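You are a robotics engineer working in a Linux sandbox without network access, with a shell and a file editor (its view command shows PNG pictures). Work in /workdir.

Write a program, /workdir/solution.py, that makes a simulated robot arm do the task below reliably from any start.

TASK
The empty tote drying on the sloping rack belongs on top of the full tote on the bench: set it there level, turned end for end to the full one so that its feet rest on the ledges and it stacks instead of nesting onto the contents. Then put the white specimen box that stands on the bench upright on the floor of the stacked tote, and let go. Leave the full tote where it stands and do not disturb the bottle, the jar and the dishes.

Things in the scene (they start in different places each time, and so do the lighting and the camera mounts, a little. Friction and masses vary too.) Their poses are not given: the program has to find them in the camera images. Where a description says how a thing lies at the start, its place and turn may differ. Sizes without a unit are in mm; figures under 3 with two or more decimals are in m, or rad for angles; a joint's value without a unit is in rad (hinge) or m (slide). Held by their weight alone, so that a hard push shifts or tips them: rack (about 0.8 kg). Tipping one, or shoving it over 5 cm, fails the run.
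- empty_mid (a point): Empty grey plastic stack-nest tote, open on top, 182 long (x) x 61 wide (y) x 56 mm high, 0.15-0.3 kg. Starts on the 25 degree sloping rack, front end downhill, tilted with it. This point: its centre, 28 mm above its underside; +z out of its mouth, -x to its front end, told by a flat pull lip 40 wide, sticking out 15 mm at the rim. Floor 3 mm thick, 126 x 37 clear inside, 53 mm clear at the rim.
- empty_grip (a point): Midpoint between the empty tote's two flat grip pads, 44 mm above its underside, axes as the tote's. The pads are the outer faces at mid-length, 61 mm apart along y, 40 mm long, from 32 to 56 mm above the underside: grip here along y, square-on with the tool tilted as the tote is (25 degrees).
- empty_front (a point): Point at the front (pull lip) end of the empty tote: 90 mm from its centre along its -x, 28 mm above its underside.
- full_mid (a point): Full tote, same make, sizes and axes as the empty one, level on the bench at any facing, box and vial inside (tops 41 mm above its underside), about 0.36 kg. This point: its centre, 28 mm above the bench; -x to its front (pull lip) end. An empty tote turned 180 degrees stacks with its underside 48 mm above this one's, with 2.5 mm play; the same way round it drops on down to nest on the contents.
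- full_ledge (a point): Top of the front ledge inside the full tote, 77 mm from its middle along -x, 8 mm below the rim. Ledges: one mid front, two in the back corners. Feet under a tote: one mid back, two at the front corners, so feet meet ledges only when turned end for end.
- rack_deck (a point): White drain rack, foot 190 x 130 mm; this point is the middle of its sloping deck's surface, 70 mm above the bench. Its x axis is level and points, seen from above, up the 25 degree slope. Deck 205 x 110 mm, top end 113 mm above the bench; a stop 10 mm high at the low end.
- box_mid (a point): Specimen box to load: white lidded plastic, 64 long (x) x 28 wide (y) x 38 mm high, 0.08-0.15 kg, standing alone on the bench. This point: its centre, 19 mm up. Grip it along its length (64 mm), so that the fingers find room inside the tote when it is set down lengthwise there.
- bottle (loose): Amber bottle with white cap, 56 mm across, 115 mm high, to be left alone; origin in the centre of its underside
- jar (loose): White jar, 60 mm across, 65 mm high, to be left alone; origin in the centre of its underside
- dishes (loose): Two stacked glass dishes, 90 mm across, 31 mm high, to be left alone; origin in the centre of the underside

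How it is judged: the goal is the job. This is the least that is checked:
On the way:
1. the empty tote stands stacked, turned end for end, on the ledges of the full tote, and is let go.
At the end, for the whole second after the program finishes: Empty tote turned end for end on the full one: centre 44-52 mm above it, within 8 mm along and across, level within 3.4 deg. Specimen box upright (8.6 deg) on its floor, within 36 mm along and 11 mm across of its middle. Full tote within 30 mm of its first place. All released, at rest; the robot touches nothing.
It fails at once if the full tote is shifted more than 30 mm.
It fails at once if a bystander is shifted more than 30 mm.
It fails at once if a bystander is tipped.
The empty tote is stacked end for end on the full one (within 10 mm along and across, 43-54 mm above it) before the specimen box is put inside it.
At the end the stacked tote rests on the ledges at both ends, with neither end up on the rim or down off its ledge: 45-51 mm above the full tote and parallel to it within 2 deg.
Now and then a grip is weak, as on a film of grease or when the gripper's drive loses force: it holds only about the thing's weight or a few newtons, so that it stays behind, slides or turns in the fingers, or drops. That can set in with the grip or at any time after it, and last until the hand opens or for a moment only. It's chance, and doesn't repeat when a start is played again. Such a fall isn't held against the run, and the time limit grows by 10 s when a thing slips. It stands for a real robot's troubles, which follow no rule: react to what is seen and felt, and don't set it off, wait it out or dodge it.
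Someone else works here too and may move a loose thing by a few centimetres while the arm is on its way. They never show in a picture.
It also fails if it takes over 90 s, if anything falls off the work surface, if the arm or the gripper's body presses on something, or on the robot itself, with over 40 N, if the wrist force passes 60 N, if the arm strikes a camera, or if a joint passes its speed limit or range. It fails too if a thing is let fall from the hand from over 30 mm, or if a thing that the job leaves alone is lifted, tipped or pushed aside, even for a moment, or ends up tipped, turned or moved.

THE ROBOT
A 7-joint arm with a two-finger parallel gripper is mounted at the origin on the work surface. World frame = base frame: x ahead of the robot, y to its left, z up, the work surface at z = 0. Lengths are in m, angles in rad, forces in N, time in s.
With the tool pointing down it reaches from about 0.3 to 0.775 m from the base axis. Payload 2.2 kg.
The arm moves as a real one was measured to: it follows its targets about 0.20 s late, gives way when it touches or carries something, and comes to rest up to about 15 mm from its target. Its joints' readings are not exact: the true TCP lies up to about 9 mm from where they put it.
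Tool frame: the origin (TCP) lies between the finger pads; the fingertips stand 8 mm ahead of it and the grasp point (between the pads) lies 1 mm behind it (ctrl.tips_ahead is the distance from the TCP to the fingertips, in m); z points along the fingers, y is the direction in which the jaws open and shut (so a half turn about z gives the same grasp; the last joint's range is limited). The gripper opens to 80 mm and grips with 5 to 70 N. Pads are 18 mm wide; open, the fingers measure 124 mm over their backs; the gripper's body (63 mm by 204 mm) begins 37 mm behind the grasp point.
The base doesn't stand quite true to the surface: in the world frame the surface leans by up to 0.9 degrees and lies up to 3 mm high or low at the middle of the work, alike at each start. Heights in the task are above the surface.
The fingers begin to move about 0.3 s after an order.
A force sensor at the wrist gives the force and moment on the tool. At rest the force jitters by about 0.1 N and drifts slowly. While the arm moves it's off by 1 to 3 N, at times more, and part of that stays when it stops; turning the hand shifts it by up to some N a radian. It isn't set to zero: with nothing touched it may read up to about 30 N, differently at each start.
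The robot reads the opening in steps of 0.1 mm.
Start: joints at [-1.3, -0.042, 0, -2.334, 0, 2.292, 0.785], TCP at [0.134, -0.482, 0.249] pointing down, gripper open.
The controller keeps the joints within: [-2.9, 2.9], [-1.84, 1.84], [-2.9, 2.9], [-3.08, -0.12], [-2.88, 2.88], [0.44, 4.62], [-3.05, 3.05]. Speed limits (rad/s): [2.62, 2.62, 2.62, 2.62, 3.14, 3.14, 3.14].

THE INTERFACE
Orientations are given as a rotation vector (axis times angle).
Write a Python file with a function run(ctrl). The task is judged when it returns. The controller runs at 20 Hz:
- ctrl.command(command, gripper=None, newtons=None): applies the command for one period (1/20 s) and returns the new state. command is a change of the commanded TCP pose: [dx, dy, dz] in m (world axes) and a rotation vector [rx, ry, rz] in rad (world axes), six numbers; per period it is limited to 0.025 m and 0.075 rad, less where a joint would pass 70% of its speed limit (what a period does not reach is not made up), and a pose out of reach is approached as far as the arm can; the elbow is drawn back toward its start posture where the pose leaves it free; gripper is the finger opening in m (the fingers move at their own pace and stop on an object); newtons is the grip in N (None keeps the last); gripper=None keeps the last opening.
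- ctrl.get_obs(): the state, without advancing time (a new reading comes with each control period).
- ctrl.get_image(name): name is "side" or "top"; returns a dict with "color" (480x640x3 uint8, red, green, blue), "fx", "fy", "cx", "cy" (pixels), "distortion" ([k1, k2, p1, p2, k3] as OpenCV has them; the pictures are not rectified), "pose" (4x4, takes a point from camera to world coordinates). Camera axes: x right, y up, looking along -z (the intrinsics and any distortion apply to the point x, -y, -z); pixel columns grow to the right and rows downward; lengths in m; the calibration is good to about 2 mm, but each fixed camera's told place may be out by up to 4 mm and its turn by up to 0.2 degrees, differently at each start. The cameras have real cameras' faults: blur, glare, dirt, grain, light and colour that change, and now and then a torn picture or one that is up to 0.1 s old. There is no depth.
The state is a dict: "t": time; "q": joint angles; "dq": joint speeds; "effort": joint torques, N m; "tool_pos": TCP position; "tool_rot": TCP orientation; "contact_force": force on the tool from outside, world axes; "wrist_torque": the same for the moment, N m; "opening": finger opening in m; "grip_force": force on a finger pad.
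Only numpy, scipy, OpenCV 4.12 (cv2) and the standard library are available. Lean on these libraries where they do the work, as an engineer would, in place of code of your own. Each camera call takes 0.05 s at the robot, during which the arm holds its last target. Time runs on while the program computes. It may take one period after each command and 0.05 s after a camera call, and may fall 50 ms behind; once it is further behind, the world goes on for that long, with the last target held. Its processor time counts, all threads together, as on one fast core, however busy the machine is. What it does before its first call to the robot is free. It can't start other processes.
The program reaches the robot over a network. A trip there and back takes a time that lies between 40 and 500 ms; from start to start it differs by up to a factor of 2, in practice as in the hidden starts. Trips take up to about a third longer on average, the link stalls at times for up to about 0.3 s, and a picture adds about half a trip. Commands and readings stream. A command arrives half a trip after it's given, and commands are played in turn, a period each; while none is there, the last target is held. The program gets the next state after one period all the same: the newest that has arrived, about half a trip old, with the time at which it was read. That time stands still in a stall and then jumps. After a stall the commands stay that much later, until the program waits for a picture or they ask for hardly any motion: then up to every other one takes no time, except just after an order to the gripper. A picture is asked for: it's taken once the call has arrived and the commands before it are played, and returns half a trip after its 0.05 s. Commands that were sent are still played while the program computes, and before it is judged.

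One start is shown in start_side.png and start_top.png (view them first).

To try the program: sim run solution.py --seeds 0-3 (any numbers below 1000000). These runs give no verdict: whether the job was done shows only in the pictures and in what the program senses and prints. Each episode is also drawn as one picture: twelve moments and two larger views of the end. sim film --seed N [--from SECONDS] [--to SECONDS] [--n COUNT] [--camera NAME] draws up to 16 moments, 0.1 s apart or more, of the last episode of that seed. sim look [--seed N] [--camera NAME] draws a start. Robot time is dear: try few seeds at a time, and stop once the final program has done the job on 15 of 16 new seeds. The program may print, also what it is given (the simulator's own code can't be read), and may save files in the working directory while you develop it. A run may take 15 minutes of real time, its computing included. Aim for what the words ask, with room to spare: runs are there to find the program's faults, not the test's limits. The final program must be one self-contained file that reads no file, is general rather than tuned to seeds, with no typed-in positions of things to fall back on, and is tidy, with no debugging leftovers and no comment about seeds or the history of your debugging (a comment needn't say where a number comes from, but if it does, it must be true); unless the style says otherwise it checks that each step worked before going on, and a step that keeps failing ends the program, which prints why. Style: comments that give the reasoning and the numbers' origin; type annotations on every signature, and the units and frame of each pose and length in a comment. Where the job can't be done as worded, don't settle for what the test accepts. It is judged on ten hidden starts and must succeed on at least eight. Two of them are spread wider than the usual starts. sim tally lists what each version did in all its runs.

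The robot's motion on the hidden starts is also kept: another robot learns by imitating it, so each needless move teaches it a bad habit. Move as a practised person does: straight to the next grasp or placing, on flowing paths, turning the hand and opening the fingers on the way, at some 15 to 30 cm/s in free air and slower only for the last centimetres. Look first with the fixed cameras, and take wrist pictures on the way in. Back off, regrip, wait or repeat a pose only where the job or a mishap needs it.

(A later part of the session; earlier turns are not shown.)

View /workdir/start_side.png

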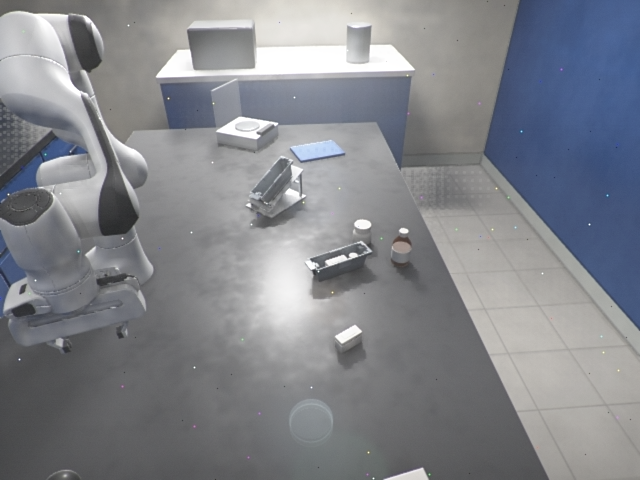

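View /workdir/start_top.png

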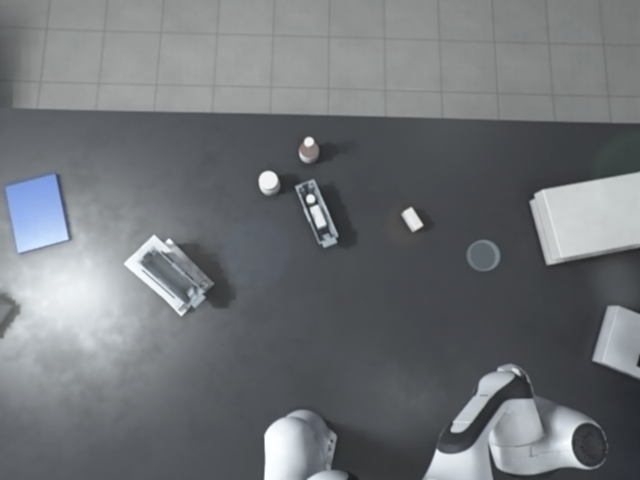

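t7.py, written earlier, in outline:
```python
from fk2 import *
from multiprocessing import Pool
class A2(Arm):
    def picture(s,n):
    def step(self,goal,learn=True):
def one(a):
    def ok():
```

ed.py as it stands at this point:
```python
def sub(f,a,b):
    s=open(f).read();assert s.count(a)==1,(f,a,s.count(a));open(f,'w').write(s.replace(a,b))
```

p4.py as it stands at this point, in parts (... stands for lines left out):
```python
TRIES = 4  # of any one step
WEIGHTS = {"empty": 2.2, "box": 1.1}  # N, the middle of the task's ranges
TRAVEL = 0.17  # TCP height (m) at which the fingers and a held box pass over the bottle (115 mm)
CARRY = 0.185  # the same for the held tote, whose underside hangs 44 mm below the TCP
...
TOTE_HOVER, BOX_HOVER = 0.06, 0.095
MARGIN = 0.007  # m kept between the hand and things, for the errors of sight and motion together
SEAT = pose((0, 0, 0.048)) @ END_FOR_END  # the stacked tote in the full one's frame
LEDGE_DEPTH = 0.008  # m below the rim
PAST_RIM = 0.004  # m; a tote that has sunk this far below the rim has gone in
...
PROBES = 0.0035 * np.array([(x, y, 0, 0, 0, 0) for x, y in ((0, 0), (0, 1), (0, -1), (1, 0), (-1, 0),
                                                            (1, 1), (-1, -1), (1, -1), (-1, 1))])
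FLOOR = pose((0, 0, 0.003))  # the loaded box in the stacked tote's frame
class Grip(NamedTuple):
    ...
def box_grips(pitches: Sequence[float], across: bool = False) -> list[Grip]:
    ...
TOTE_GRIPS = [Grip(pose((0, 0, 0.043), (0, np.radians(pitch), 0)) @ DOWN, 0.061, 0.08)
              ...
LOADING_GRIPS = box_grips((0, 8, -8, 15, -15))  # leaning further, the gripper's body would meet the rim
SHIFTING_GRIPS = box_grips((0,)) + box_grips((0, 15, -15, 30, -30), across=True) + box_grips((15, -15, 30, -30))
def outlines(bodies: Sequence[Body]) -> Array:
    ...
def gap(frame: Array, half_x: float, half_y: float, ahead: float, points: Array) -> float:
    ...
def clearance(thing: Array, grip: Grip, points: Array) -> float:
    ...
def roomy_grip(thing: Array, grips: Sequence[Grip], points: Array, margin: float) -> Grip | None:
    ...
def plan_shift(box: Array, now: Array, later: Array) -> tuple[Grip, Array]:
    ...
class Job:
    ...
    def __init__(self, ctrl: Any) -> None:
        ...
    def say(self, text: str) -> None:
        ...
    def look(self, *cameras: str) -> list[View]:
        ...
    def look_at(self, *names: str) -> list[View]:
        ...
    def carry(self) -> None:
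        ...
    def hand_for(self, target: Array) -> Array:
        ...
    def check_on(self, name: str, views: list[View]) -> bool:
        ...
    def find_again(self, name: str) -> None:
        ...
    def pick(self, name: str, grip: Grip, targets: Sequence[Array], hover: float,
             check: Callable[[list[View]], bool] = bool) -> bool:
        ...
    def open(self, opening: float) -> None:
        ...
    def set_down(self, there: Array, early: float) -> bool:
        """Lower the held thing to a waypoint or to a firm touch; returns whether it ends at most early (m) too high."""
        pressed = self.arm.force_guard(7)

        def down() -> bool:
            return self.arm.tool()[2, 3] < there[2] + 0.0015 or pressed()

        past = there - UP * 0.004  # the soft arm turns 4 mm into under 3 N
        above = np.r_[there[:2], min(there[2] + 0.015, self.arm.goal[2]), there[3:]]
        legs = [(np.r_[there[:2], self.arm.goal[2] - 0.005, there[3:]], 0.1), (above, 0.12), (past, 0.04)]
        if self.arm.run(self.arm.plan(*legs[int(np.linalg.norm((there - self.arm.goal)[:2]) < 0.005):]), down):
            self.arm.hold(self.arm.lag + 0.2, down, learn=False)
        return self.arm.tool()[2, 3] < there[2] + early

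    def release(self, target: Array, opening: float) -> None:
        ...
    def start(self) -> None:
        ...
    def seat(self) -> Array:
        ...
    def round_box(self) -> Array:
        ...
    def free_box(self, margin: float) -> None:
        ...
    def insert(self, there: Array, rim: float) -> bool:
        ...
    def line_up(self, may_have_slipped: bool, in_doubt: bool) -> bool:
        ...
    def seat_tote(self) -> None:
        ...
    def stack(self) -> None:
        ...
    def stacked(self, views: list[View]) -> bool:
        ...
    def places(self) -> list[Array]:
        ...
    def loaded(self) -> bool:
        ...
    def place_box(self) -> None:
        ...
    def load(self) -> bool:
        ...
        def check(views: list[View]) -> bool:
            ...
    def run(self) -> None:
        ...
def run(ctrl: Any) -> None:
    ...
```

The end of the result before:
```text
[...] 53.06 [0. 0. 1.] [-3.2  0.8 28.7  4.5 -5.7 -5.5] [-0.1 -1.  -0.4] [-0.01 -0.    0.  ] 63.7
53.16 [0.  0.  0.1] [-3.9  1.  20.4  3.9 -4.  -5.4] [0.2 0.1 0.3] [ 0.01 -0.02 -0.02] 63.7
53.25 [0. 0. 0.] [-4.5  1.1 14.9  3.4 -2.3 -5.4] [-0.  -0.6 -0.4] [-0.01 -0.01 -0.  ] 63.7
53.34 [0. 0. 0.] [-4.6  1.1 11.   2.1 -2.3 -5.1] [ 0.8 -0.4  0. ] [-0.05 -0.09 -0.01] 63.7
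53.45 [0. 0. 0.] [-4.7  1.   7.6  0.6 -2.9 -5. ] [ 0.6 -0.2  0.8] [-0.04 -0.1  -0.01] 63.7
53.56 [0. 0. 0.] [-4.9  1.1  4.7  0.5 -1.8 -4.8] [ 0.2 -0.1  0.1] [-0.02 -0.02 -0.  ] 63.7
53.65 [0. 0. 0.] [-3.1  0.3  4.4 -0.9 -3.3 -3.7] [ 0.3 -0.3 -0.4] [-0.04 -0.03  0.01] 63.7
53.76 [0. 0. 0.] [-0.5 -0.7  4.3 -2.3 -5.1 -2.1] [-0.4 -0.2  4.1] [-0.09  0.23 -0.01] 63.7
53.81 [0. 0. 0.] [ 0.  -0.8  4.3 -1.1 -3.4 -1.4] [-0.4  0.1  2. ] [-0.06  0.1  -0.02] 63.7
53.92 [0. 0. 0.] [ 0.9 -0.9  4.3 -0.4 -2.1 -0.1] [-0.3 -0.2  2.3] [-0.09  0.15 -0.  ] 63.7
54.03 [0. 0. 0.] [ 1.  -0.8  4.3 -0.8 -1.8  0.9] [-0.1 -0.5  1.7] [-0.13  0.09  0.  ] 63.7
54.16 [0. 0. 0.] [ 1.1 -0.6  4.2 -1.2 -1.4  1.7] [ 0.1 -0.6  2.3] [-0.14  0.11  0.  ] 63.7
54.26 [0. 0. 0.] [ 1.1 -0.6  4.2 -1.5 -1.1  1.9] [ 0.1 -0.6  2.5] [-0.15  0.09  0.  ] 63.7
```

```bash
cd /workdir; export OPENBLAS_NUM_THREADS=1; cat > t12.py <<'E'
from t7 import *
def one(a):
    s,(v1,h,v2)=a;r=np.random.default_rng(s);trip=r.uniform(.2,.55);w=r.uniform(0,1);P=PF*w+P0*(1-w);P[:7]*=r.uniform(.88,1.12,7);P[12:14]=r.normal(size=2)*.5+(.7,.2);P[9:11]=np.abs(P[9:11])+.005
    f=Fake(trip,P);f.load=2.2;A=A2(f);A.par=dict(old=1);A.jit=r.uniform(.85,1.25);A.picture(0);A.picture(0)
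    g=np.r_[r.uniform(.42,.6),r.uniform(-.3,.1),.03,0,0,r.uniform(-.5,1.5)];A.travel(g,.17);A.hold(.8,learn=False);f.load+=1.1;A.load=1.1
    g=np.r_[r.uniform(.42,.62),r.uniform(-.33,.06),.079,0,0,r.uniform(-1,1)];A.travel(g+UP*.085,.17);A.hold(.1);A.picture(0);n=len(f.log)
    A.run(A.plan((g+UP*h,v1),(g-UP*.004,v2)));A.hold(1,learn=False)
    X=np.array([between(tool_pose(g),T) for T in f.log[n:]]);i=np.argmax(X[:,2]<.0015);j=np.argmax(X[:,2]<.02)
    return np.r_[X[i,0],np.abs(X[j:i,:2]).max(0),i*.05/1e3,(X[i-1,2]-X[i,2])/.05]*1e3
if __name__=='__main__':
  for par in((.12,.015,.04),(.09,.015,.04),(.09,.025,.04),(.12,.03,.04),(.12,.04,.05),(.07,.015,.04)):
    with Pool(4) as p:R=np.array(p.map(one,[(s,par) for s in range(40)]))
    print(par,R.mean(0),R.max(0))
E
python3 t12.py
```

```text
(0.12, 0.015, 0.04) [-2.41  2.79  1.13  1.57 28.52] [ 0.33  4.88  2.75  1.7  36.18]
(0.09, 0.015, 0.04) [-1.33  1.96  1.05  1.79 32.79] [ 0.56  4.25  2.18  1.95 41.51]
(0.09, 0.025, 0.04) [-1.03  1.79  1.01  1.88 32.74] [ 0.65  4.09  2.1   2.05 39.85]
(0.12, 0.03, 0.04) [-0.48  2.03  1.08  1.81 35.58] [ 1.75  3.95  2.32  1.95 42.72]
(0.12, 0.04, 0.05) [-0.64  1.6   0.95  1.78 39.6 ] [ 1.58  3.54  2.56  1.9  47.26]
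(0.07, 0.015, 0.04) [-1.    1.46  0.96  2.01 34.12] [ 0.81  3.37  2.39  2.15 40.18]
```

```bash
cd /workdir; export OPENBLAS_NUM_THREADS=1; python3 - <<'E'
from ed import sub
sub('p4.py','min(there[2] + 0.015, self.arm.goal[2])','min(there[2] + 0.04, self.arm.goal[2] - 0.005)')
sub('p4.py','''        legs = [(np.r_[there[:2], self.arm.goal[2] - 0.005, there[3:]], 0.1), (above, 0.12), (past, 0.04)]
        if self.arm.run(self.arm.plan(*legs[int(np.linalg.norm((there - self.arm.goal)[:2]) < 0.005):]), down):
''','''        legs = [(above, 0.12), (past, 0.05)]  # any faster, and the arm strays 4 mm toward its base
        if np.linalg.norm((there - self.arm.goal)[:2]) > 0.005:
            legs.insert(0, (np.r_[there[:2], self.arm.goal[2], there[3:]], 0.1))
        if self.arm.run(self.arm.plan(*legs), down):
''')
E
cat p1.py p2.py p3.py p4.py > sol.py; awk 'length>120{print FILENAME":"FNR": "$0}' p?.py; cat p2.py
```

```bash
cd /workdir; cat p4.py
```

```text


# ---------------------------------------------------------------- what is where

# Covariances of a twist, from standard deviations in m and rad.
STANDING = spread((0.02, 0.02, 0.0003, 0.001, 0.001, 0.15), BENCH)  # level, place and facing open
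ON_DECK = spread((0.02, 0.02, 0.0007, 0.012, 0.012, 0.1), BENCH)  # against the rack's stop, which fixes its height
ANYHOW = spread((0.02, 0.02, 0.01, 0.15, 0.15, 0.15), BENCH)
# How far a thing that stayed may seem to have moved.  More along x: from the side, no sinking looks like that.
UNMOVED = spread((0.003, 0.0015, 0.0015) + (0.012,) * 3, BENCH)
CAMERA_DOUBT = spread((0.002,) * 3 + (0.0015,) * 3, BENCH)  # about half the 4 mm and 0.2 degrees the task allows
# True fits of the totes and the box scored 0.4 to 0.95 in the start pictures, fits that missed mostly under 0.35.
GOOD_SCORE = 0.35
CLEARLY_BETTER = 0.1  # gain in score that it takes to believe a change: a free fit always gains a little
CIRCLE = np.radians(range(0, 360, 10))


def distance(one: Array, other: Array) -> float:
    """How far two world poses differ (m), counting a turn by what it moves at 60 mm."""
    return float(np.linalg.norm(between(one, other) * (1, 1, 1, 0.06, 0.06, 0.06)))


class Scene:
    """World poses of the cameras and the things, with one covariance over all their twists."""

    NAMES = ("top", "side", *SHAPES)

    def __init__(self) -> None:
        self.poses: dict[str, Array] = {}
        self.covariance = np.eye(6 * len(self.NAMES))
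        self.freedom: dict[str, Array] = {}  # twist covariance of the ways in which each may be found moved

    def slot(self, name: str) -> slice:
        """Where a twist lies in the covariance."""
        return slice(6 * self.NAMES.index(name), 6 * self.NAMES.index(name) + 6)

    def shift(self, name: str, frame: Array, keep: Array, noise: Array) -> None:
        """Give a new world pose, whose error is the 6x6 matrix keep times the old one's, plus noise (covariance)."""
        slot = self.slot(name)
        self.poses[name] = frame
        self.covariance[slot] = keep @ self.covariance[slot]
        self.covariance[:, slot] = self.covariance[:, slot] @ keep.T
        self.covariance[slot, slot] += noise

    def loosen(self, name: str, doubt: Array) -> None:
        """Allow for an unseen move with the given twist covariance."""
        self.shift(name, self.poses[name], np.eye(6), doubt)

    def put(self, name: str, frame: Array, doubt: Array) -> None:
        """Start afresh from a world pose with the given twist covariance."""
        self.shift(name, frame, np.zeros((6, 6)), doubt)
        self.freedom[name] = doubt

    def body(self, name: str) -> Body:
        """A thing's shape and world pose."""
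        return SHAPES[name], self.poses[name]

    def bodies(self, *but: str) -> list[Body]:
        """The things found so far, but for the named ones."""
        return [self.body(name) for name in self.poses if name in SHAPES and name not in but]

    def around(self, name: str) -> list[Body]:
        """What to draw round a thing: the others, but not the dishes, which are glass."""
        return self.bodies(name, "dishes")

    def adopt(self, view: View) -> View:
        """Give a picture the best known pose of its camera."""
        if view.name not in self.poses:
            self.put(view.name, view.pose, CAMERA_DOUBT)
        view.pose = self.poses[view.name]
        return view

    def showing(self, views: Sequence[View], name: str) -> list[View]:
        """The pictures in which a useful part of a thing should be in sight, best first."""
        shares = [(view.visible(self.body(name), self.around(name)), view) for view in views]
        return [view for share, view in sorted(shares, key=lambda item: -item[0]) if share > 0.12]

    def refine(self, views: Sequence[View], names: Sequence[str], sigmas: Sequence[float] = (1.4, 0.8, 0.8),
               guesses: Sequence[Array] = ()) -> None:
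        """Kalman update of all poses from the named things' looks, iterated from coarse to fine blur (pixels).
        guesses: other world poses of the first thing; it starts from the one that best matches the last picture."""
        start, prior = dict(self.poses), np.linalg.inv(self.covariance)
        total, first = np.zeros(len(prior)), names[0]
        if guesses:
            self.poses[first] = self.likeliest(views[-1], first, guesses, 0.8)[0]
            total[self.slot(first)] = between(start[first], self.poses[first])
        for sigma in sigmas:
            information, pull = prior.copy(), -prior @ total
            for view, name in product(views, names):
                match = view.match(self.body(name), self.around(name), sigma)
                if sigma < 1 and match.score < 0.7 * GOOD_SCORE:  # hidden, washed out or torn
                    continue
                link = np.zeros((6, len(prior)))  # a camera's twist moves the thing the other way in its picture
                link[:, self.slot(name)] = np.eye(6)
                link[:, self.slot(view.name)] = -np.eye(6)
                link[:3, self.slot(view.name)][:, 3:] = np.cross(np.eye(3), (self.poses[name] - view.pose)[:3, 3])
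                information += link.T @ match.information @ link
                pull += link.T @ match.pull
            total += np.linalg.solve(information, pull)
            self.poses = {name: nudge(frame, total[self.slot(name)]) for name, frame in start.items()}
            for view in views:
                self.adopt(view)
        self.covariance = np.linalg.inv(information)

    def apart(self, frame: Array, names: Sequence[str]) -> bool:
        """Whether a world pose lies beside the named things, its origin 25 mm clear of their outlines from above."""
        return all(np.linalg.norm((apply(self.poses[name], SHAPES[name].outline) - frame[:3, 3])[:, :2], axis=1).min()
                   > 0.025 for name in names if name in self.poses)

    def hunt(self, top: View, shape: Shape, lies: Sequence[Array], possible: Callable[[Array], bool]) -> list[Fit]:
        """Search the whole reach of the arm in a top picture, at the world poses that are possible; best fit first.
        lies: the ways the shape may rest, as poses in the bench's frame."""
        found = []
        for y in (-0.4, 0.0, 0.4):  # in tiles, since the perspective changes across the picture
            found += top.search(shape, [on_bench(0.58, y) @ lie for lie in lies], 0.25, 2)
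        starts: list[tuple[float, Array]] = []
        for likeness, frame in sorted(found, key=lambda item: -item[0]):
            if len(starts) == 4 or starts and likeness < 0.75 * starts[0][0]:
                break
            if all(distance(frame, other) > 0.025 for _, other in starts) and possible(frame):
                starts.append((likeness, frame))
        fits = [(likeness, fit([top], (shape, frame), [], STANDING)) for likeness, frame in starts]
        return [item for _, item in sorted(fits, key=lambda pair: -pair[0] - pair[1].score)]

    def survey(self, top: View, side: View) -> bool:
        """Find everything at the start; returns whether the rack, the totes and the box were all found."""
        for name, shape, yaws in (("rack", LOADED_RACK, CIRCLE), ("full", SHAPES["full"], CIRCLE),
                                  ("box", SHAPES["box"], CIRCLE[:18:2]), *((n, SHAPES[n], [0]) for n in BYSTANDERS)):
            lies = [pose(turn=(0, 0, yaw)) for yaw in yaws]
            fits = self.hunt(top, shape, lies, lambda at: self.apart(at, list(SHAPES)))
            if fits and fits[0].score > 0.3 * GOOD_SCORE:  # a low bar: it is known to be there, if washed out by glare
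                self.put(name, fits[0].frame, STANDING)
            elif name not in BYSTANDERS:
                return False
            if name == "rack":  # the tote may sit up to some 15 mm to either side on the deck
                starts = [self.poses["rack"] @ pose((0, y, 0)) @ TOTE_ON_RACK for y in (-0.01, 0, 0.01)]
                fits = [fit([top], (SHAPES["empty"], start), self.bodies(), ON_DECK) for start in starts]
                self.put("empty", best_of(fits).frame, ON_DECK)
        self.refine([top, side], ["empty", "full", "box"], (2, 2, 1.4, 1.4, 0.8, 0.8, 0.8))
        self.put("rack", fit([top], self.body("rack"), self.around("rack"), STANDING).frame, STANDING)
        return all(side.match(self.body(name), self.around(name), 0.8).score > GOOD_SCORE for name in ("empty", "full"))

    def likeliest(self, view: View, name: str, frames: Sequence[Array], sigma: float = 2) -> list[Array]:
        """The three of some world poses of a thing that best match a picture blurred by sigma (pixels)."""
        return sorted(frames, key=lambda at: -view.match((SHAPES[name], at), self.around(name), sigma).score)[:3]

    def confirms(self, views: Sequence[View], name: str) -> bool:
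        """Whether the pictures agree with a thing's pose, as far as they show that place."""
        views = self.showing(views, name)
        return not views or fit(views, self.body(name), self.around(name), 4 * UNMOVED).score > GOOD_SCORE

    def decide(self, views: Sequence[View], name: str, doubt: Array, starts: Callable[[], Sequence[Array]]) -> str:
        """Weigh 'it stayed' against fits from other world poses; returns 'stayed', 'moved' or '' for not seen."""
        (shape, frame), others = self.body(name), self.around(name)
        stayed = fit(views, (shape, frame), others, UNMOVED, (2, 1.4, 0.8, 0.8))
        if stayed.score < 0.6 or name == "box":  # a box that has shifted lengthwise still fits well
            best = best_of([stayed] + [fit(views, (shape, start), others, doubt) for start in starts()])
            needed = stayed.score + CLEARLY_BETTER * min(1, 2 * (1 - stayed.score))  # there is less to gain near 1
            if best.score > max(needed, GOOD_SCORE) and distance(best.frame, frame) > 0.0035:
                self.shift(name, best.frame, np.eye(6), doubt)
                return "moved"
        return "stayed" if stayed.score > 0.7 * GOOD_SCORE else ""

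    def follow(self, views: Sequence[View], name: str) -> str:
        """Look for a resting thing where it was and 50 mm round, in case someone moved it; answers as decide does."""
        def starts() -> list[Array]:
            turned = [nudge(frame, np.r_[0, 0, 0, 0, 0, yaw]) for yaw in (0, -0.2, 0.2, -0.4, 0.4)]
            beside = [other for other in SHAPES if other != name and self.apart(frame, [other])]
            found = [at for _, at in views[0].search(SHAPES[name], turned, 0.05, 2) if self.apart(at, beside)][:2]
            if name == "box":  # partly hidden by the hand, it looks less like a box than its own shadow does
                grid = [pose((x, y, 0)) @ frame for x, y in product(np.linspace(-0.036, 0.036, 7), repeat=2)]
                found += self.likeliest(views[0], name, [at for at in grid if distance(at, frame) < 0.039])
            return found

        views, frame = self.showing(views, name), self.poses[name]
        return self.decide(views, name, self.freedom[name], starts) if views else ""

    def follow_held(self, views: Sequence[View], name: str, tool: Array) -> str:
        """See if a held thing slid or turned between the pads of the TCP (world pose); answers as decide does."""
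        def starts() -> list[Array]:
            # It can sink 20 mm before it falls, and turn about 0.6 rad before it meets the gripper's body.
            frames = [tool @ pose((0, 0, sunk), (0, turn, 0)) @ np.linalg.inv(tool) @ self.poses[name]
                      for sunk in (0, 0.008, 0.016) for turn in np.linspace(-0.6, 0.6, 9)]
            return self.likeliest(views[0], name, frames)

        views = self.showing(views, name)
        slack = spread((0.005, 0.0005, 0.008, 0.004, 0.15, 0.004), tool)  # the pads fix y and the turns about x and z
        return self.decide(views, name, slack, starts) if views else ""

    def recover(self, top: View, side: View, name: str, likely: Sequence[Array]) -> bool:
        """Find a thing that fell within 0.4 m of its last pose, however it lies; returns whether it was found.
        likely: world poses on other things that are worth a special look if it was lost near them."""
        (shape, last), others = self.body(name), self.around(name)
        twin = self.poses["full"] @ (PACKED_BOX if name == "box" else np.eye(4))  # looks just like it

        def possible(frame: Array) -> bool:
            mistaken = min(distance(frame, twin), distance(frame, twin @ END_FOR_END)) < 0.025
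            return np.linalg.norm((frame - last)[:2, 3]) < 0.4 and self.apart(frame, BYSTANDERS) and not mistaken

        def weigh(start: Array, doubt: Array, handicap: float) -> Fit:
            score, pixels, frame = fit([top, side], (shape, start), others, doubt, (2, 2, 2, 1.4, 1.4, 0.8, 0.8))
            sunk = apply(np.linalg.inv(BENCH) @ frame, shape.corners)[:, 2].min() < -0.006
            offset = apply(np.linalg.inv(twin) @ frame, shape.centre) - shape.centre
            in_twin = (np.abs(offset) < 0.6 * np.ptp(shape.bounds, axis=0)).all()
            return Fit(0.0, 0, frame) if sunk or in_twin else Fit(score - handicap, pixels, frame)

        rolls, yaws = {"box": ([(np.pi / 2, 0, 0), (0, np.pi / 2, 0)], CIRCLE[:18]),
                       "empty": ([(np.pi / 2, 0, 0), (-np.pi / 2, 0, 0), (np.pi, 0, 0)], CIRCLE)}[name]
        lies = [pose(turn=(0, 0, yaw)) @ pose(turn=roll) for roll in [(0, 0, 0), *rolls] for yaw in yaws]
        lies = [pose((0, 0, -apply(lie, shape.corners)[:, 2].min())) @ lie for lie in lies]
        likely = [frame for frame in likely if np.linalg.norm((frame - last)[:2, 3]) < 0.22]
        likely = [start for frame in likely for _, start in top.search(shape, [frame], 0.04, 1)]
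        found = [item.frame for item in self.hunt(top, shape, lies, possible)[:3]]
        resting = [weigh(frame, ON_DECK, 0) for frame in likely]
        resting += [weigh(frame, STANDING, 0 if frame[2, 2] > 0.9 else CLEARLY_BETTER) for frame in found]
        starts = list(likely)
        for frame in found:
            if not self.apart(frame, [other for other in ("rack", "full", "empty") if other != name]):
                # The top camera can't tell how high it lies: slide it along its ray until the side view agrees.
                ray = (top.pose - frame)[:3, 3] / top.pose[2, 3]
                raised = [pose(ray * height) @ frame @ pose(turn=(0, tilt, 0))
                          for height in np.arange(0, 0.11, 0.012) for tilt in (0, -0.3, 0.3)]
                starts.append(self.likeliest(side, name, raised)[0])
        leaning = [weigh(start, ANYHOW, CLEARLY_BETTER) for start in starts]
        best = best_of([Fit(0.0, 0, last), *resting, *leaning])
        if best.score < GOOD_SCORE:
            return False
        self.put(name, best.frame, ANYHOW if any(best is item for item in leaning) else ON_DECK)
        self.refine([top, side], [name])
        self.freedom[name] = STANDING
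        return True
```

```text


# ---------------------------------------------------------------- grips and clearances

TRIES = 4  # of any one step
WEIGHTS = {"empty": 2.2, "box": 1.1}  # N, the middle of the task's ranges
TRAVEL = 0.17  # TCP height (m) at which the fingers and a held box pass over the bottle (115 mm)
CARRY = 0.185  # the same for the held tote, whose underside hangs 44 mm below the TCP
# How far (m) short of a grip the last look is taken: the side camera then still sees the thing under the hand.
TOTE_HOVER, BOX_HOVER = 0.06, 0.095
MARGIN = 0.007  # m kept between the hand and things, for the errors of sight and motion together
SEAT = pose((0, 0, 0.048)) @ END_FOR_END  # the stacked tote in the full one's frame
LEDGE_DEPTH = 0.008  # m below the rim
PAST_RIM = 0.004  # m; a tote that has sunk this far below the rim has gone in
# Changes of waypoint to try in turn if the tote lands on the rim: 3.5 mm apart, so that they can't straddle the 5 mm
# of play, and first along y, which the side camera judges worst.
PROBES = 0.0035 * np.array([(x, y, 0, 0, 0, 0) for x, y in ((0, 0), (0, 1), (0, -1), (1, 0), (-1, 0),
                                                            (1, 1), (-1, -1), (1, -1), (-1, 1))])
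FLOOR = pose((0, 0, 0.003))  # the loaded box in the stacked tote's frame


class Grip(NamedTuple):
    """A way to hold a thing."""
    tool: Array  # the TCP's pose in the thing's frame
    width: float  # between the pads, m
    opening: float  # on the way in and out, m


def box_grips(pitches: Sequence[float], across: bool = False) -> list[Grip]:
    """Grips on the box, leaning by each pitch (degrees) about the jaws' axis.  At 28 mm up the pads lie wholly on
    the box, and the gripper's body stays 13 mm above the rim when it stands in the tote."""
    yaw, width, opening = (0, 0.028, 0.05) if across else (np.pi / 2, 0.064, 0.08)
    return [Grip(pose((0, 0, 0.028), (0, 0, yaw)) @ pose(turn=(0, np.radians(pitch), 0)) @ DOWN, width, opening)
            for pitch in pitches]


# Best first.  The leaning grips on the tote serve only where it has fallen close to something.
TOTE_GRIPS = [Grip(pose((0, 0, 0.043), (0, np.radians(pitch), 0)) @ DOWN, 0.061, 0.08)
              for pitch in (0, 12, -12, 24, -24)]
LOADING_GRIPS = box_grips((0, 8, -8, 15, -15))  # leaning further, the gripper's body would meet the rim
SHIFTING_GRIPS = box_grips((0,)) + box_grips((0, 15, -15, 30, -30), across=True) + box_grips((15, -15, 30, -30))


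def outlines(bodies: Sequence[Body]) -> Array:
    """World points (m) along the edges of some bodies."""
    return np.vstack([apply(frame, shape.outline) for shape, frame in bodies])


def gap(frame: Array, half_x: float, half_y: float, ahead: float, points: Array) -> float:
    """Least distance (m) from world points to a bar along a world pose's z axis, from z = ahead (m) backward."""
    local = apply(np.linalg.inv(frame), points)
    outside = np.c_[np.abs(local[:, :2]) - (half_x, half_y), local[:, 2] - ahead]
    return float((np.linalg.norm(np.maximum(outside, 0), axis=1) + np.minimum(outside.max(1), 0)).min())


def clearance(thing: Array, grip: Grip, points: Array) -> float:
    """Least distance (m) from world points to the open hand, on its way in to a grip on a thing at a world pose."""
    tool, jaw = thing @ grip.tool, grip.opening / 2
    return min(gap(tool, 0.032, 0.102, -0.038, points),  # body
               gap(tool, 0.011, jaw + 0.024, -0.008, points),  # roots of the fingers
               gap(tool, 0.010, jaw + 0.015, 0.008, points))  # their tips


def roomy_grip(thing: Array, grips: Sequence[Grip], points: Array, margin: float) -> Grip | None:
    """The first grip on a thing at a world pose that keeps a margin (m) from the world points."""
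    return next((grip for grip in grips if clearance(thing, grip, points) > margin), None)


def plan_shift(box: Array, now: Array, later: Array) -> tuple[Grip, Array]:
    """A grip, and the nearest world pose to which the box can be slid so that the loading grip has ample room.
    now, later: world points (m) of what stands round it now and will when it is loaded."""
    now, later = (points[np.linalg.norm(points - box[:3, 3], axis=1) < 0.3] for points in (now, later))
    now = np.vstack([now, box[:3, 3] - (0, 0, 1)])  # a point far below, so that the set is never empty
    steps = np.linspace(-0.12, 0.12, 13)
    moves = sorted(product(steps, steps, np.radians(range(-90, 91, 30))),
                   key=lambda move: np.hypot(*move[:2]) + 0.04 * abs(move[2]))
    for margin in (MARGIN, 0.002):
        for grip in (grip for grip in SHIFTING_GRIPS if clearance(box, grip, now) > margin):
            for x, y, yaw in moves:
                way = [nudge(box, np.r_[x, y, 0, 0, 0, yaw] * share) for share in (1, 0.8, 0.6, 0.4, 0.2)]
                if (0.4 < np.hypot(*way[0][:2, 3]) < 0.7 and clearance(way[0], LOADING_GRIPS[0], later) > 3 * MARGIN
                        and all(min(clearance(at, grip, now), gap(at @ DOWN, 0.032, 0.014, 0.02, now)) > margin
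                                for at in way)):
                    return grip, way[0]
    raise Failure("the box stands too close to other things for the hand to take it")


# ---------------------------------------------------------------- the job


class Job:
    """The steps of the task, each with its check and its way back."""

    def __init__(self, ctrl: Any) -> None:
        self.arm, self.scene = Arm(ctrl), Scene()
        self.latest: dict[str, View] = {}  # each camera's last picture
        self.held = ""  # name of the thing in the hand
        self.on_rack = np.eye(4)  # world pose in which the empty tote started
        self.carried_from = np.eye(4)  # TCP world pose to which the held thing's pose belongs

    def say(self, text: str) -> None:
        """Report progress."""
        print(f"{self.arm.state['t']:5.1f} s  {text}")

    def look(self, *cameras: str) -> list[View]:
        """Take pictures with the arm at rest, and bring the held thing's pose up to date."""
        views = [self.scene.adopt(self.arm.picture(name)) for name in cameras]
        self.latest.update(zip(cameras, views))
        self.carry()
        return views

    def look_at(self, *names: str) -> list[View]:
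        """Take a side picture, and first a top one unless the arm hides all the named things from above."""
        self.carry()
        top = self.scene.adopt(copy(self.latest["top"]))
        top.arm = self.arm.bodies()
        return self.look(*(["top"] if any(self.scene.showing([top], name) for name in names) else []), "side")

    def carry(self) -> None:
        """Move the held thing's pose along with the hand."""
        if self.held:
            motion = self.arm.tool() @ np.linalg.inv(self.carried_from)
            # The calibrated joint readings still leave about 0.5 mm and 3 mrad.
            self.scene.shift(self.held, motion @ self.scene.poses[self.held], block_diag(*[motion[:3, :3]] * 2),
                             spread((0.0005,) * 3 + (0.003,) * 3, BENCH))
            self.carried_from = self.arm.tool()

    def hand_for(self, target: Array) -> Array:
        """The TCP world pose that brings the held thing to a world pose."""
        return target @ np.linalg.inv(self.scene.poses[self.held]) @ self.carried_from

    def check_on(self, name: str, views: list[View]) -> bool:
        """Update a resting thing from the pictures; returns whether it was seen.  Doubt calls for fresh pictures."""
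        verdict = self.scene.follow(views, name)
        if verdict == "moved":
            self.say(f"the {name} has moved")
        if not verdict or verdict == "moved" and len(views) == 1 and name != "box":
            views = self.look_at(name)
            verdict = self.scene.follow(views, name)
        if verdict:
            self.scene.refine(views, [name])
        return bool(verdict)

    def find_again(self, name: str) -> None:
        """Let go, swing the arm clear of both cameras' view of a lost thing, and search for it."""
        self.say(f"looking for the {name} again")
        self.carry()
        self.held, self.arm.width, self.arm.load, self.arm.opening = "", 0.0, 0.0, 0.08
        x, y, _, _, _, yaw = self.arm.goal
        for swing in (0.55, 0.9, -0.7):  # rad about the base; to the left the arm stands behind the thing
            azimuth = np.clip(np.arctan2(y, x) + swing, -1.2, 1.3)
            aside = np.r_[0.45 * np.cos(azimuth), 0.45 * np.sin(azimuth), 0.25, 0, 0, yaw - np.arctan2(y, x) + azimuth]
            self.arm.travel(aside, 0.22)
            views = self.look("top", "side")
            if name == "empty":
                likely, struck = [self.on_rack, self.seat()], ["full", "box"]
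            else:
                likely, struck = self.places()[:1], []
            if self.scene.recover(*views, name, likely):
                for other in struck:  # a falling tote can knock these aside
                    self.check_on(other, views)
                return
        raise Failure(f"the {name} is nowhere to be seen")

    def pick(self, name: str, grip: Grip, targets: Sequence[Array], hover: float,
             check: Callable[[list[View]], bool] = bool) -> bool:
        """Go to a thing, look once more from hover (m) above, and grip it; returns whether it is held.
        targets: the world poses at which it may then be set down.  check may veto from the pictures."""
        if not 0.3 < np.hypot(*self.scene.poses[name][:2, 3]) < 0.775:
            raise Failure(f"the {name} lies out of reach")
        options = []  # either way round is the same grip: take the one that turns the wrist least, there and on
        for tool in (grip.tool, grip.tool @ END_FOR_END):
            for cost, there in turns_to(self.scene.poses[name] @ tool, self.arm.goal)[:2]:
                options.append((cost + min(turns_to(target @ tool, there)[0][0] for target in targets), tool, there))
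        _, tool, there = min(options, key=lambda option: option[0])
        self.arm.opening = grip.opening
        self.arm.travel(backed_off(there, hover), max(TRAVEL, backed_off(there, hover + 0.03)[2]))
        views = self.look_at(name, "empty") if name == "box" else self.look("side")
        others = outlines(self.scene.bodies(name))
        room = clearance(self.scene.poses[name], grip, others)
        if not check(views):
            return False
        if not self.check_on(name, views) and self.scene.showing(views, name):
            self.find_again(name)
            return False
        if clearance(self.scene.poses[name], grip, others) < min(MARGIN, room) - 0.004:
            return False  # it has been moved up to something
        self.arm.resync()

        there = waypoint_at(self.scene.poses[name] @ tool, there[5])
        legs = [(backed_off(there, 0.028), 0.15), (there, 0.06)]  # the fingertips pass its top 20 mm from the end
        if np.linalg.norm((backed_off(there, hover) - self.arm.goal)[:3]) > 0.008:
            legs.insert(0, (backed_off(there, hover), 0.15))
        if not self.arm.run(self.arm.plan(*legs), self.arm.force_guard(8)):
            self.say(f"the fingers met something on the way to the {name}")
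            self.find_again(name)
            return False
        self.arm.opening = 0.0
        self.arm.hold(self.arm.lag + 1.5, lambda: self.arm.state["grip_force"] > 2, learn=False)
        self.arm.hold(0.1, learn=False)
        if abs(self.arm.state["opening"] - grip.width) > 0.004:
            self.say(f"missed the {name}: the fingers stopped {self.arm.state['opening'] * 1000:.0f} mm apart")
            self.open(0.08)
            self.find_again(name)
            return False

        # Closing centres the thing between the pads and squares it to them; its other three freedoms stay as seen.
        # Friction can lock it askew, which shows as an opening wider than the usual 0.25 mm under its width.
        now = self.arm.tool()
        askew = 0.004 + 1.5 * max(self.arm.state["opening"] - grip.width + 0.00025, 0) / 0.018
        axes = block_diag(now[:3, :3], now[:3, :3])
        keep = axes @ np.diag((1, 0, 1, 0, 1, 0)) @ axes.T
        ideal = now @ np.linalg.inv(tool)
        self.scene.shift(name, nudge(ideal, keep @ between(ideal, self.scene.poses[name])), keep,
                         spread((0.0007, 0.0004, 0.0007, askew, 0.008, askew), now))
        self.held, self.carried_from, self.arm.width, self.arm.load = name, now, grip.width, WEIGHTS[name]
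        return True

    def open(self, opening: float) -> None:
        """Open the fingers (m), and wait until they are seen to move."""
        moving = min(self.arm.state["opening"] + 0.002, opening - 0.002)
        self.arm.width, self.arm.opening = 0.0, opening
        if self.arm.hold(self.arm.lag + 1.5, lambda: self.arm.state["opening"] > moving, learn=False):
            raise Failure("the fingers don't open")

    def set_down(self, there: Array, early: float) -> bool:
        """Lower the held thing to a waypoint or to a firm touch; returns whether it ends at most early (m) too high."""
        pressed = self.arm.force_guard(7)

        def down() -> bool:
            return self.arm.tool()[2, 3] < there[2] + 0.0015 or pressed()

        past = there - UP * 0.004  # the soft arm turns 4 mm into under 3 N
        above = np.r_[there[:2], min(there[2] + 0.04, self.arm.goal[2] - 0.005), there[3:]]
        legs = [(above, 0.12), (past, 0.05)]  # any faster, and the arm strays 4 mm toward its base
        if np.linalg.norm((there - self.arm.goal)[:2]) > 0.005:
            legs.insert(0, (np.r_[there[:2], self.arm.goal[2], there[3:]], 0.1))
        if self.arm.run(self.arm.plan(*legs), down):
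            self.arm.hold(self.arm.lag + 0.2, down, learn=False)
        return self.arm.tool()[2, 3] < there[2] + early

    def release(self, target: Array, opening: float) -> None:
        """Let go of the held thing, which rests level at about a world pose, opening the fingers to opening (m)."""
        self.carry()
        name, self.held, self.arm.load = self.held, "", 0.0
        twist = between(target, self.scene.poses[name]) * (1, 1, 0, 0, 0, 1)
        self.scene.put(name, nudge(target, twist), spread((0.002, 0.002, 0.0007, 0.004, 0.004, 0.025), BENCH))
        self.scene.freedom[name] = STANDING
        self.open(opening)

    def start(self) -> None:
        """Find everything before moving."""
        for _ in range(TRIES):
            self.scene = Scene()
            if self.scene.survey(*self.look("top", "side")):
                self.on_rack = self.scene.poses["empty"]
                return
        raise Failure("the rack, the totes and the box can't all be made out")

    def seat(self) -> Array:
        """World pose of the empty tote when it is stacked."""
        return self.scene.poses["full"] @ SEAT

    def round_box(self) -> Array:
        """World points (m) of what stands round the box once the totes are stacked."""
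        return outlines(self.scene.bodies("box", "empty") + [(SHAPES["empty"], self.seat())])

    def free_box(self, margin: float) -> None:
        """If the 204 mm hand can't take the box lengthwise with a margin (m) beside the stack, shift the box first."""
        for _ in range(TRIES):
            if self.scene.poses["box"][2, 2] < 0.9:
                raise Failure("the box has fallen over")
            aloft = self.scene.poses["box"][2, 3] > 0.02  # fallen into or onto something, where it can't be slid
            if aloft or roomy_grip(self.scene.poses["box"], LOADING_GRIPS, self.round_box(), margin):
                return
            self.say("no room for the hand at the box: shifting it")
            grip, target = plan_shift(self.scene.poses["box"], outlines(self.scene.bodies("box")), self.round_box())
            try:
                if self.pick("box", grip, [target], BOX_HOVER):
                    there = waypoint_at(self.hand_for(target), self.arm.goal[5])
                    self.arm.run(self.arm.plan((self.arm.goal + UP * 0.02, 0.1), (there + UP * 0.02, 0.15)))
                    self.set_down(there, 0.025)
                    self.release(target, grip.opening)
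            except Slipped:
                self.say("the box slipped from the fingers")
                self.find_again("box")
        raise Failure("the box can't be brought clear of the other things")

    def insert(self, there: Array, rim: float) -> bool:
        """Lower the held tote at a waypoint's place, its feet meeting the rim at about the TCP height rim (m);
        returns whether it went on down onto the ledges."""
        arm, seated = self.arm, np.r_[there[:2], rim - LEDGE_DEPTH, there[3:]]
        path = arm.plan((seated + UP * (LEDGE_DEPTH + 0.02), 0.08), (seated, 0.03))
        above = path[:, 2] > rim + 0.004
        arm.run(path[above])
        for tolerance in (0.0012, 0.0016, 0.002):  # half the 2.5 mm play is best: the rest is for the error of sight
            arm.hold(0.7, lambda: arm.on_line(tolerance))
        rests = arm.force_guard(2)  # about its weight
        arm.run(path[~above], learn=False)  # on the rim, the soft arm turns these 8 mm into some 4 N
        if arm.hold(arm.lag + 0.4, lambda: arm.tool()[2, 3] < rim - PAST_RIM, learn=False):
            return False
        for _ in range(3):  # feel for the ledges in short steps: the readings come too late to stop a long one
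            arm.run(np.linspace(arm.goal, arm.goal - UP * 0.004, 4)[1:], learn=False)
            if not arm.hold(arm.lag + 0.1, rests, learn=False):
                break
        return True

    def line_up(self, may_have_slipped: bool, in_doubt: bool) -> bool:
        """Bring the held tote over the full one and measure the two against each other; returns whether it slipped."""
        # Look from 35 mm above the rim, where a tote that has sagged in the fingers still clears it.
        arm, scene, hover, slipped = self.arm, self.scene, pose((0, 0, LEDGE_DEPTH + 0.035)), False
        for _ in range(TRIES):
            there = turns_to(self.hand_for(hover @ self.seat()), arm.goal)[0][1]
            arm.travel(there, CARRY if np.linalg.norm((there - arm.goal)[:2]) > 0.05 else there[2])
            arm.hold(0.15)
            views = self.look_at("empty")
            arm.resync()
            if may_have_slipped and scene.follow_held(views, "empty", self.carried_from) == "moved":
                self.say("the tote has shifted in the fingers")
                slipped = True
            scene.follow(views, "full")
            guesses = [pose(probe[:3]) @ scene.poses["empty"] for probe in PROBES] if in_doubt else []
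            scene.refine(views, ["empty", "full"], guesses=guesses)
            if distance(scene.poses["empty"], hover @ self.seat()) < 0.02:
                return slipped
        raise Failure("the totes can't be lined up")

    def seat_tote(self) -> None:
        """Set the held tote on the ledges and let go.  Sliding it about on the rim would drag the full tote along,
        so each further try comes down afresh at a new spot."""
        touches: list[Array] = []  # world x and y of each try, and the TCP height at which it stopped, m
        puzzled = True  # whether the last stop fitted neither the rim nor the ledges
        for _ in PROBES:
            if self.line_up(puzzled, bool(touches)):
                touches = []
            there = waypoint_at(self.hand_for(self.seat()), self.arm.goal[5])
            # Touch measures the rim's height better than sight, and a spot that let it sink lower is worth another try.
            seen = there[2] + LEDGE_DEPTH
            rim = max((touch[2] for touch in touches), default=seen)
            blocked = [touch[:2] for touch in touches if touch[2] > rim - PAST_RIM - 0.001]
            there = min(there + PROBES, key=lambda at: sum(np.linalg.norm(at[:2] - old) < 0.0025 for old in blocked))
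            if self.insert(there, rim):
                self.release(self.seat(), 0.08)
                self.say("tote set down")
                return
            self.say("the tote stopped short of the ledges")
            touches.append(np.r_[there[:2], self.arm.tool()[2, 3]])
            puzzled = touches[-1][2] > seen + 0.004
            self.carry()
            self.scene.loosen("empty", spread((0.002, 0.002, 0.001, 0.004, 0.02, 0.01), self.carried_from))
            self.scene.loosen("full", spread((0.0015, 0.0015, 0, 0, 0, 0.015), BENCH))
        raise Failure("the empty tote won't go onto the ledges")

    def stack(self) -> None:
        """Take the empty tote from wherever it is and set it on the ledges."""
        for _ in range(TRIES):
            tote, points = self.scene.poses["empty"], outlines(self.scene.bodies("empty"))
            if tote[2, 2] < 0.7:
                raise Failure("the empty tote has fallen over, so its grip pads can't be reached")
            grip = roomy_grip(tote, TOTE_GRIPS, points, MARGIN) or roomy_grip(tote, TOTE_GRIPS, points, -0.003)
            if grip is None:
                raise Failure("the empty tote lies too close to other things for the hand to take it")
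            try:
                if self.pick("empty", grip, [self.seat()], TOTE_HOVER):
                    # The wrist will hide it from the top camera, so tie that camera to the hand now.  The pads have
                    # pushed it sideways by the camera's error: up to 9 mm from 4 mm and 0.2 degrees together.
                    views = self.look("top")
                    pushed = [self.scene.poses["empty"] @ pose((0, y, 0)) for y in np.linspace(-0.009, 0.009, 10)]
                    self.scene.refine(views, ["empty"], guesses=pushed)
                    self.seat_tote()
                    return
            except Slipped:
                self.say("the tote slipped from the fingers")
                self.find_again("empty")
                if distance(self.scene.poses["empty"], self.seat()) < 0.005:
                    return  # it fell into place, which is checked before the box is taken
        raise Failure("the empty tote can't be held")

    def stacked(self, views: list[View]) -> bool:
        """Whether the pictures show the empty tote with all its corners down on the ledges."""
        scene, corners = self.scene, block((-0.08, 0.08), (-0.02, 0.02), (0, 0))
        if not scene.showing(views, "empty"):
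            return True  # the hand felt it go in, and it is looked at again before the box is lowered
        scene.refine(views, ["empty"], (2, 1.4, 0.8, 0.8))
        level = fit(views, scene.body("empty"), scene.around("empty"), UNMOVED, (0.8,))
        free = fit(views, scene.body("empty"), scene.around("empty"), ANYHOW)
        heights = apply(np.linalg.inv(self.seat()) @ free.frame, corners)[:, 2]
        if free.score > level.score + CLEARLY_BETTER / 2 and np.abs(heights).max() > 0.6 * LEDGE_DEPTH:
            return False
        return level.score > 0.7 * GOOD_SCORE and distance(level.frame, self.seat()) < 0.008

    def places(self) -> list[Array]:
        """World poses of the box on the stacked tote's floor, either way round."""
        return [self.scene.poses["empty"] @ FLOOR, self.scene.poses["empty"] @ FLOOR @ END_FOR_END]

    def loaded(self) -> bool:
        """Whether the box, as last seen, stands upright near the middle of the stacked tote's floor."""
        box = np.linalg.inv(self.places()[0]) @ self.scene.poses["box"]
        return bool((np.abs(box[:3, 3]) < (0.03, 0.008, 0.006)).all() and box[2, 2] > np.cos(0.15))

    def place_box(self) -> None:
        """Carry the held box over the stacked tote, lower it onto the floor, let go and rise clear."""
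        arm = self.arm
        _, there, way = min(((*turns_to(self.hand_for(place), arm.goal)[0], way)
                             for way, place in enumerate(self.places())), key=lambda option: option[0])
        for _ in range(TRIES):
            arm.travel(there + UP * 0.085, TRAVEL)  # the box's underside 32 mm above the rim
            arm.hold(0.1)
            views = self.look("side")
            arm.resync()
            self.check_on("empty", views)
            there = waypoint_at(self.hand_for(self.places()[way]), there[5])
            if self.set_down(there, 0.025):  # it may have sunk up to 20 mm in the fingers
                self.release(self.places()[way], 0.076)
                arm.travel(arm.goal + UP * 0.14, 0.0)  # high enough for the side camera to see in under the hand
                return
            self.say("the box met the rim")
        raise Failure("the box won't go into the tote")

    def load(self) -> bool:
        """Put the box into the stacked tote; returns False if the tote turns out not to be stacked."""
        sound = True

        def check(views: list[View]) -> bool:
            nonlocal sound
            sound = self.stacked(views) or self.stacked(self.look("top", "side"))
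            return sound

        for _ in range(TRIES):
            try:
                self.free_box(MARGIN)
                grip = roomy_grip(self.scene.poses["box"], LOADING_GRIPS, self.round_box(), MARGIN) or LOADING_GRIPS[0]
                if self.pick("box", grip, self.places(), BOX_HOVER, check):
                    self.place_box()
                    if not self.scene.confirms(self.look("side"), "box"):
                        self.find_again("box")
                elif not sound:
                    return False
            except Slipped:
                self.say("the box slipped from the fingers")
                self.find_again("box")
            if self.loaded():
                return True
        raise Failure("the box can't be put into the tote")

    def run(self) -> None:
        """Do the whole job."""
        self.start()
        self.free_box(MARGIN + 0.002)  # now, while only the low full tote stands beside it
        for _ in range(TRIES):
            self.stack()
            if self.load():
                self.say("done: the totes are stacked and the box stands inside")
                return
            self.say("the tote is not down on the ledges")
            self.find_again("empty")
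        raise Failure("the empty tote won't stay on the ledges")


def run(ctrl: Any) -> None:
    """Entry point."""
    try:
        Job(ctrl).run()
    except Failure as failure:
        print(f"Giving up: {failure}.")
```

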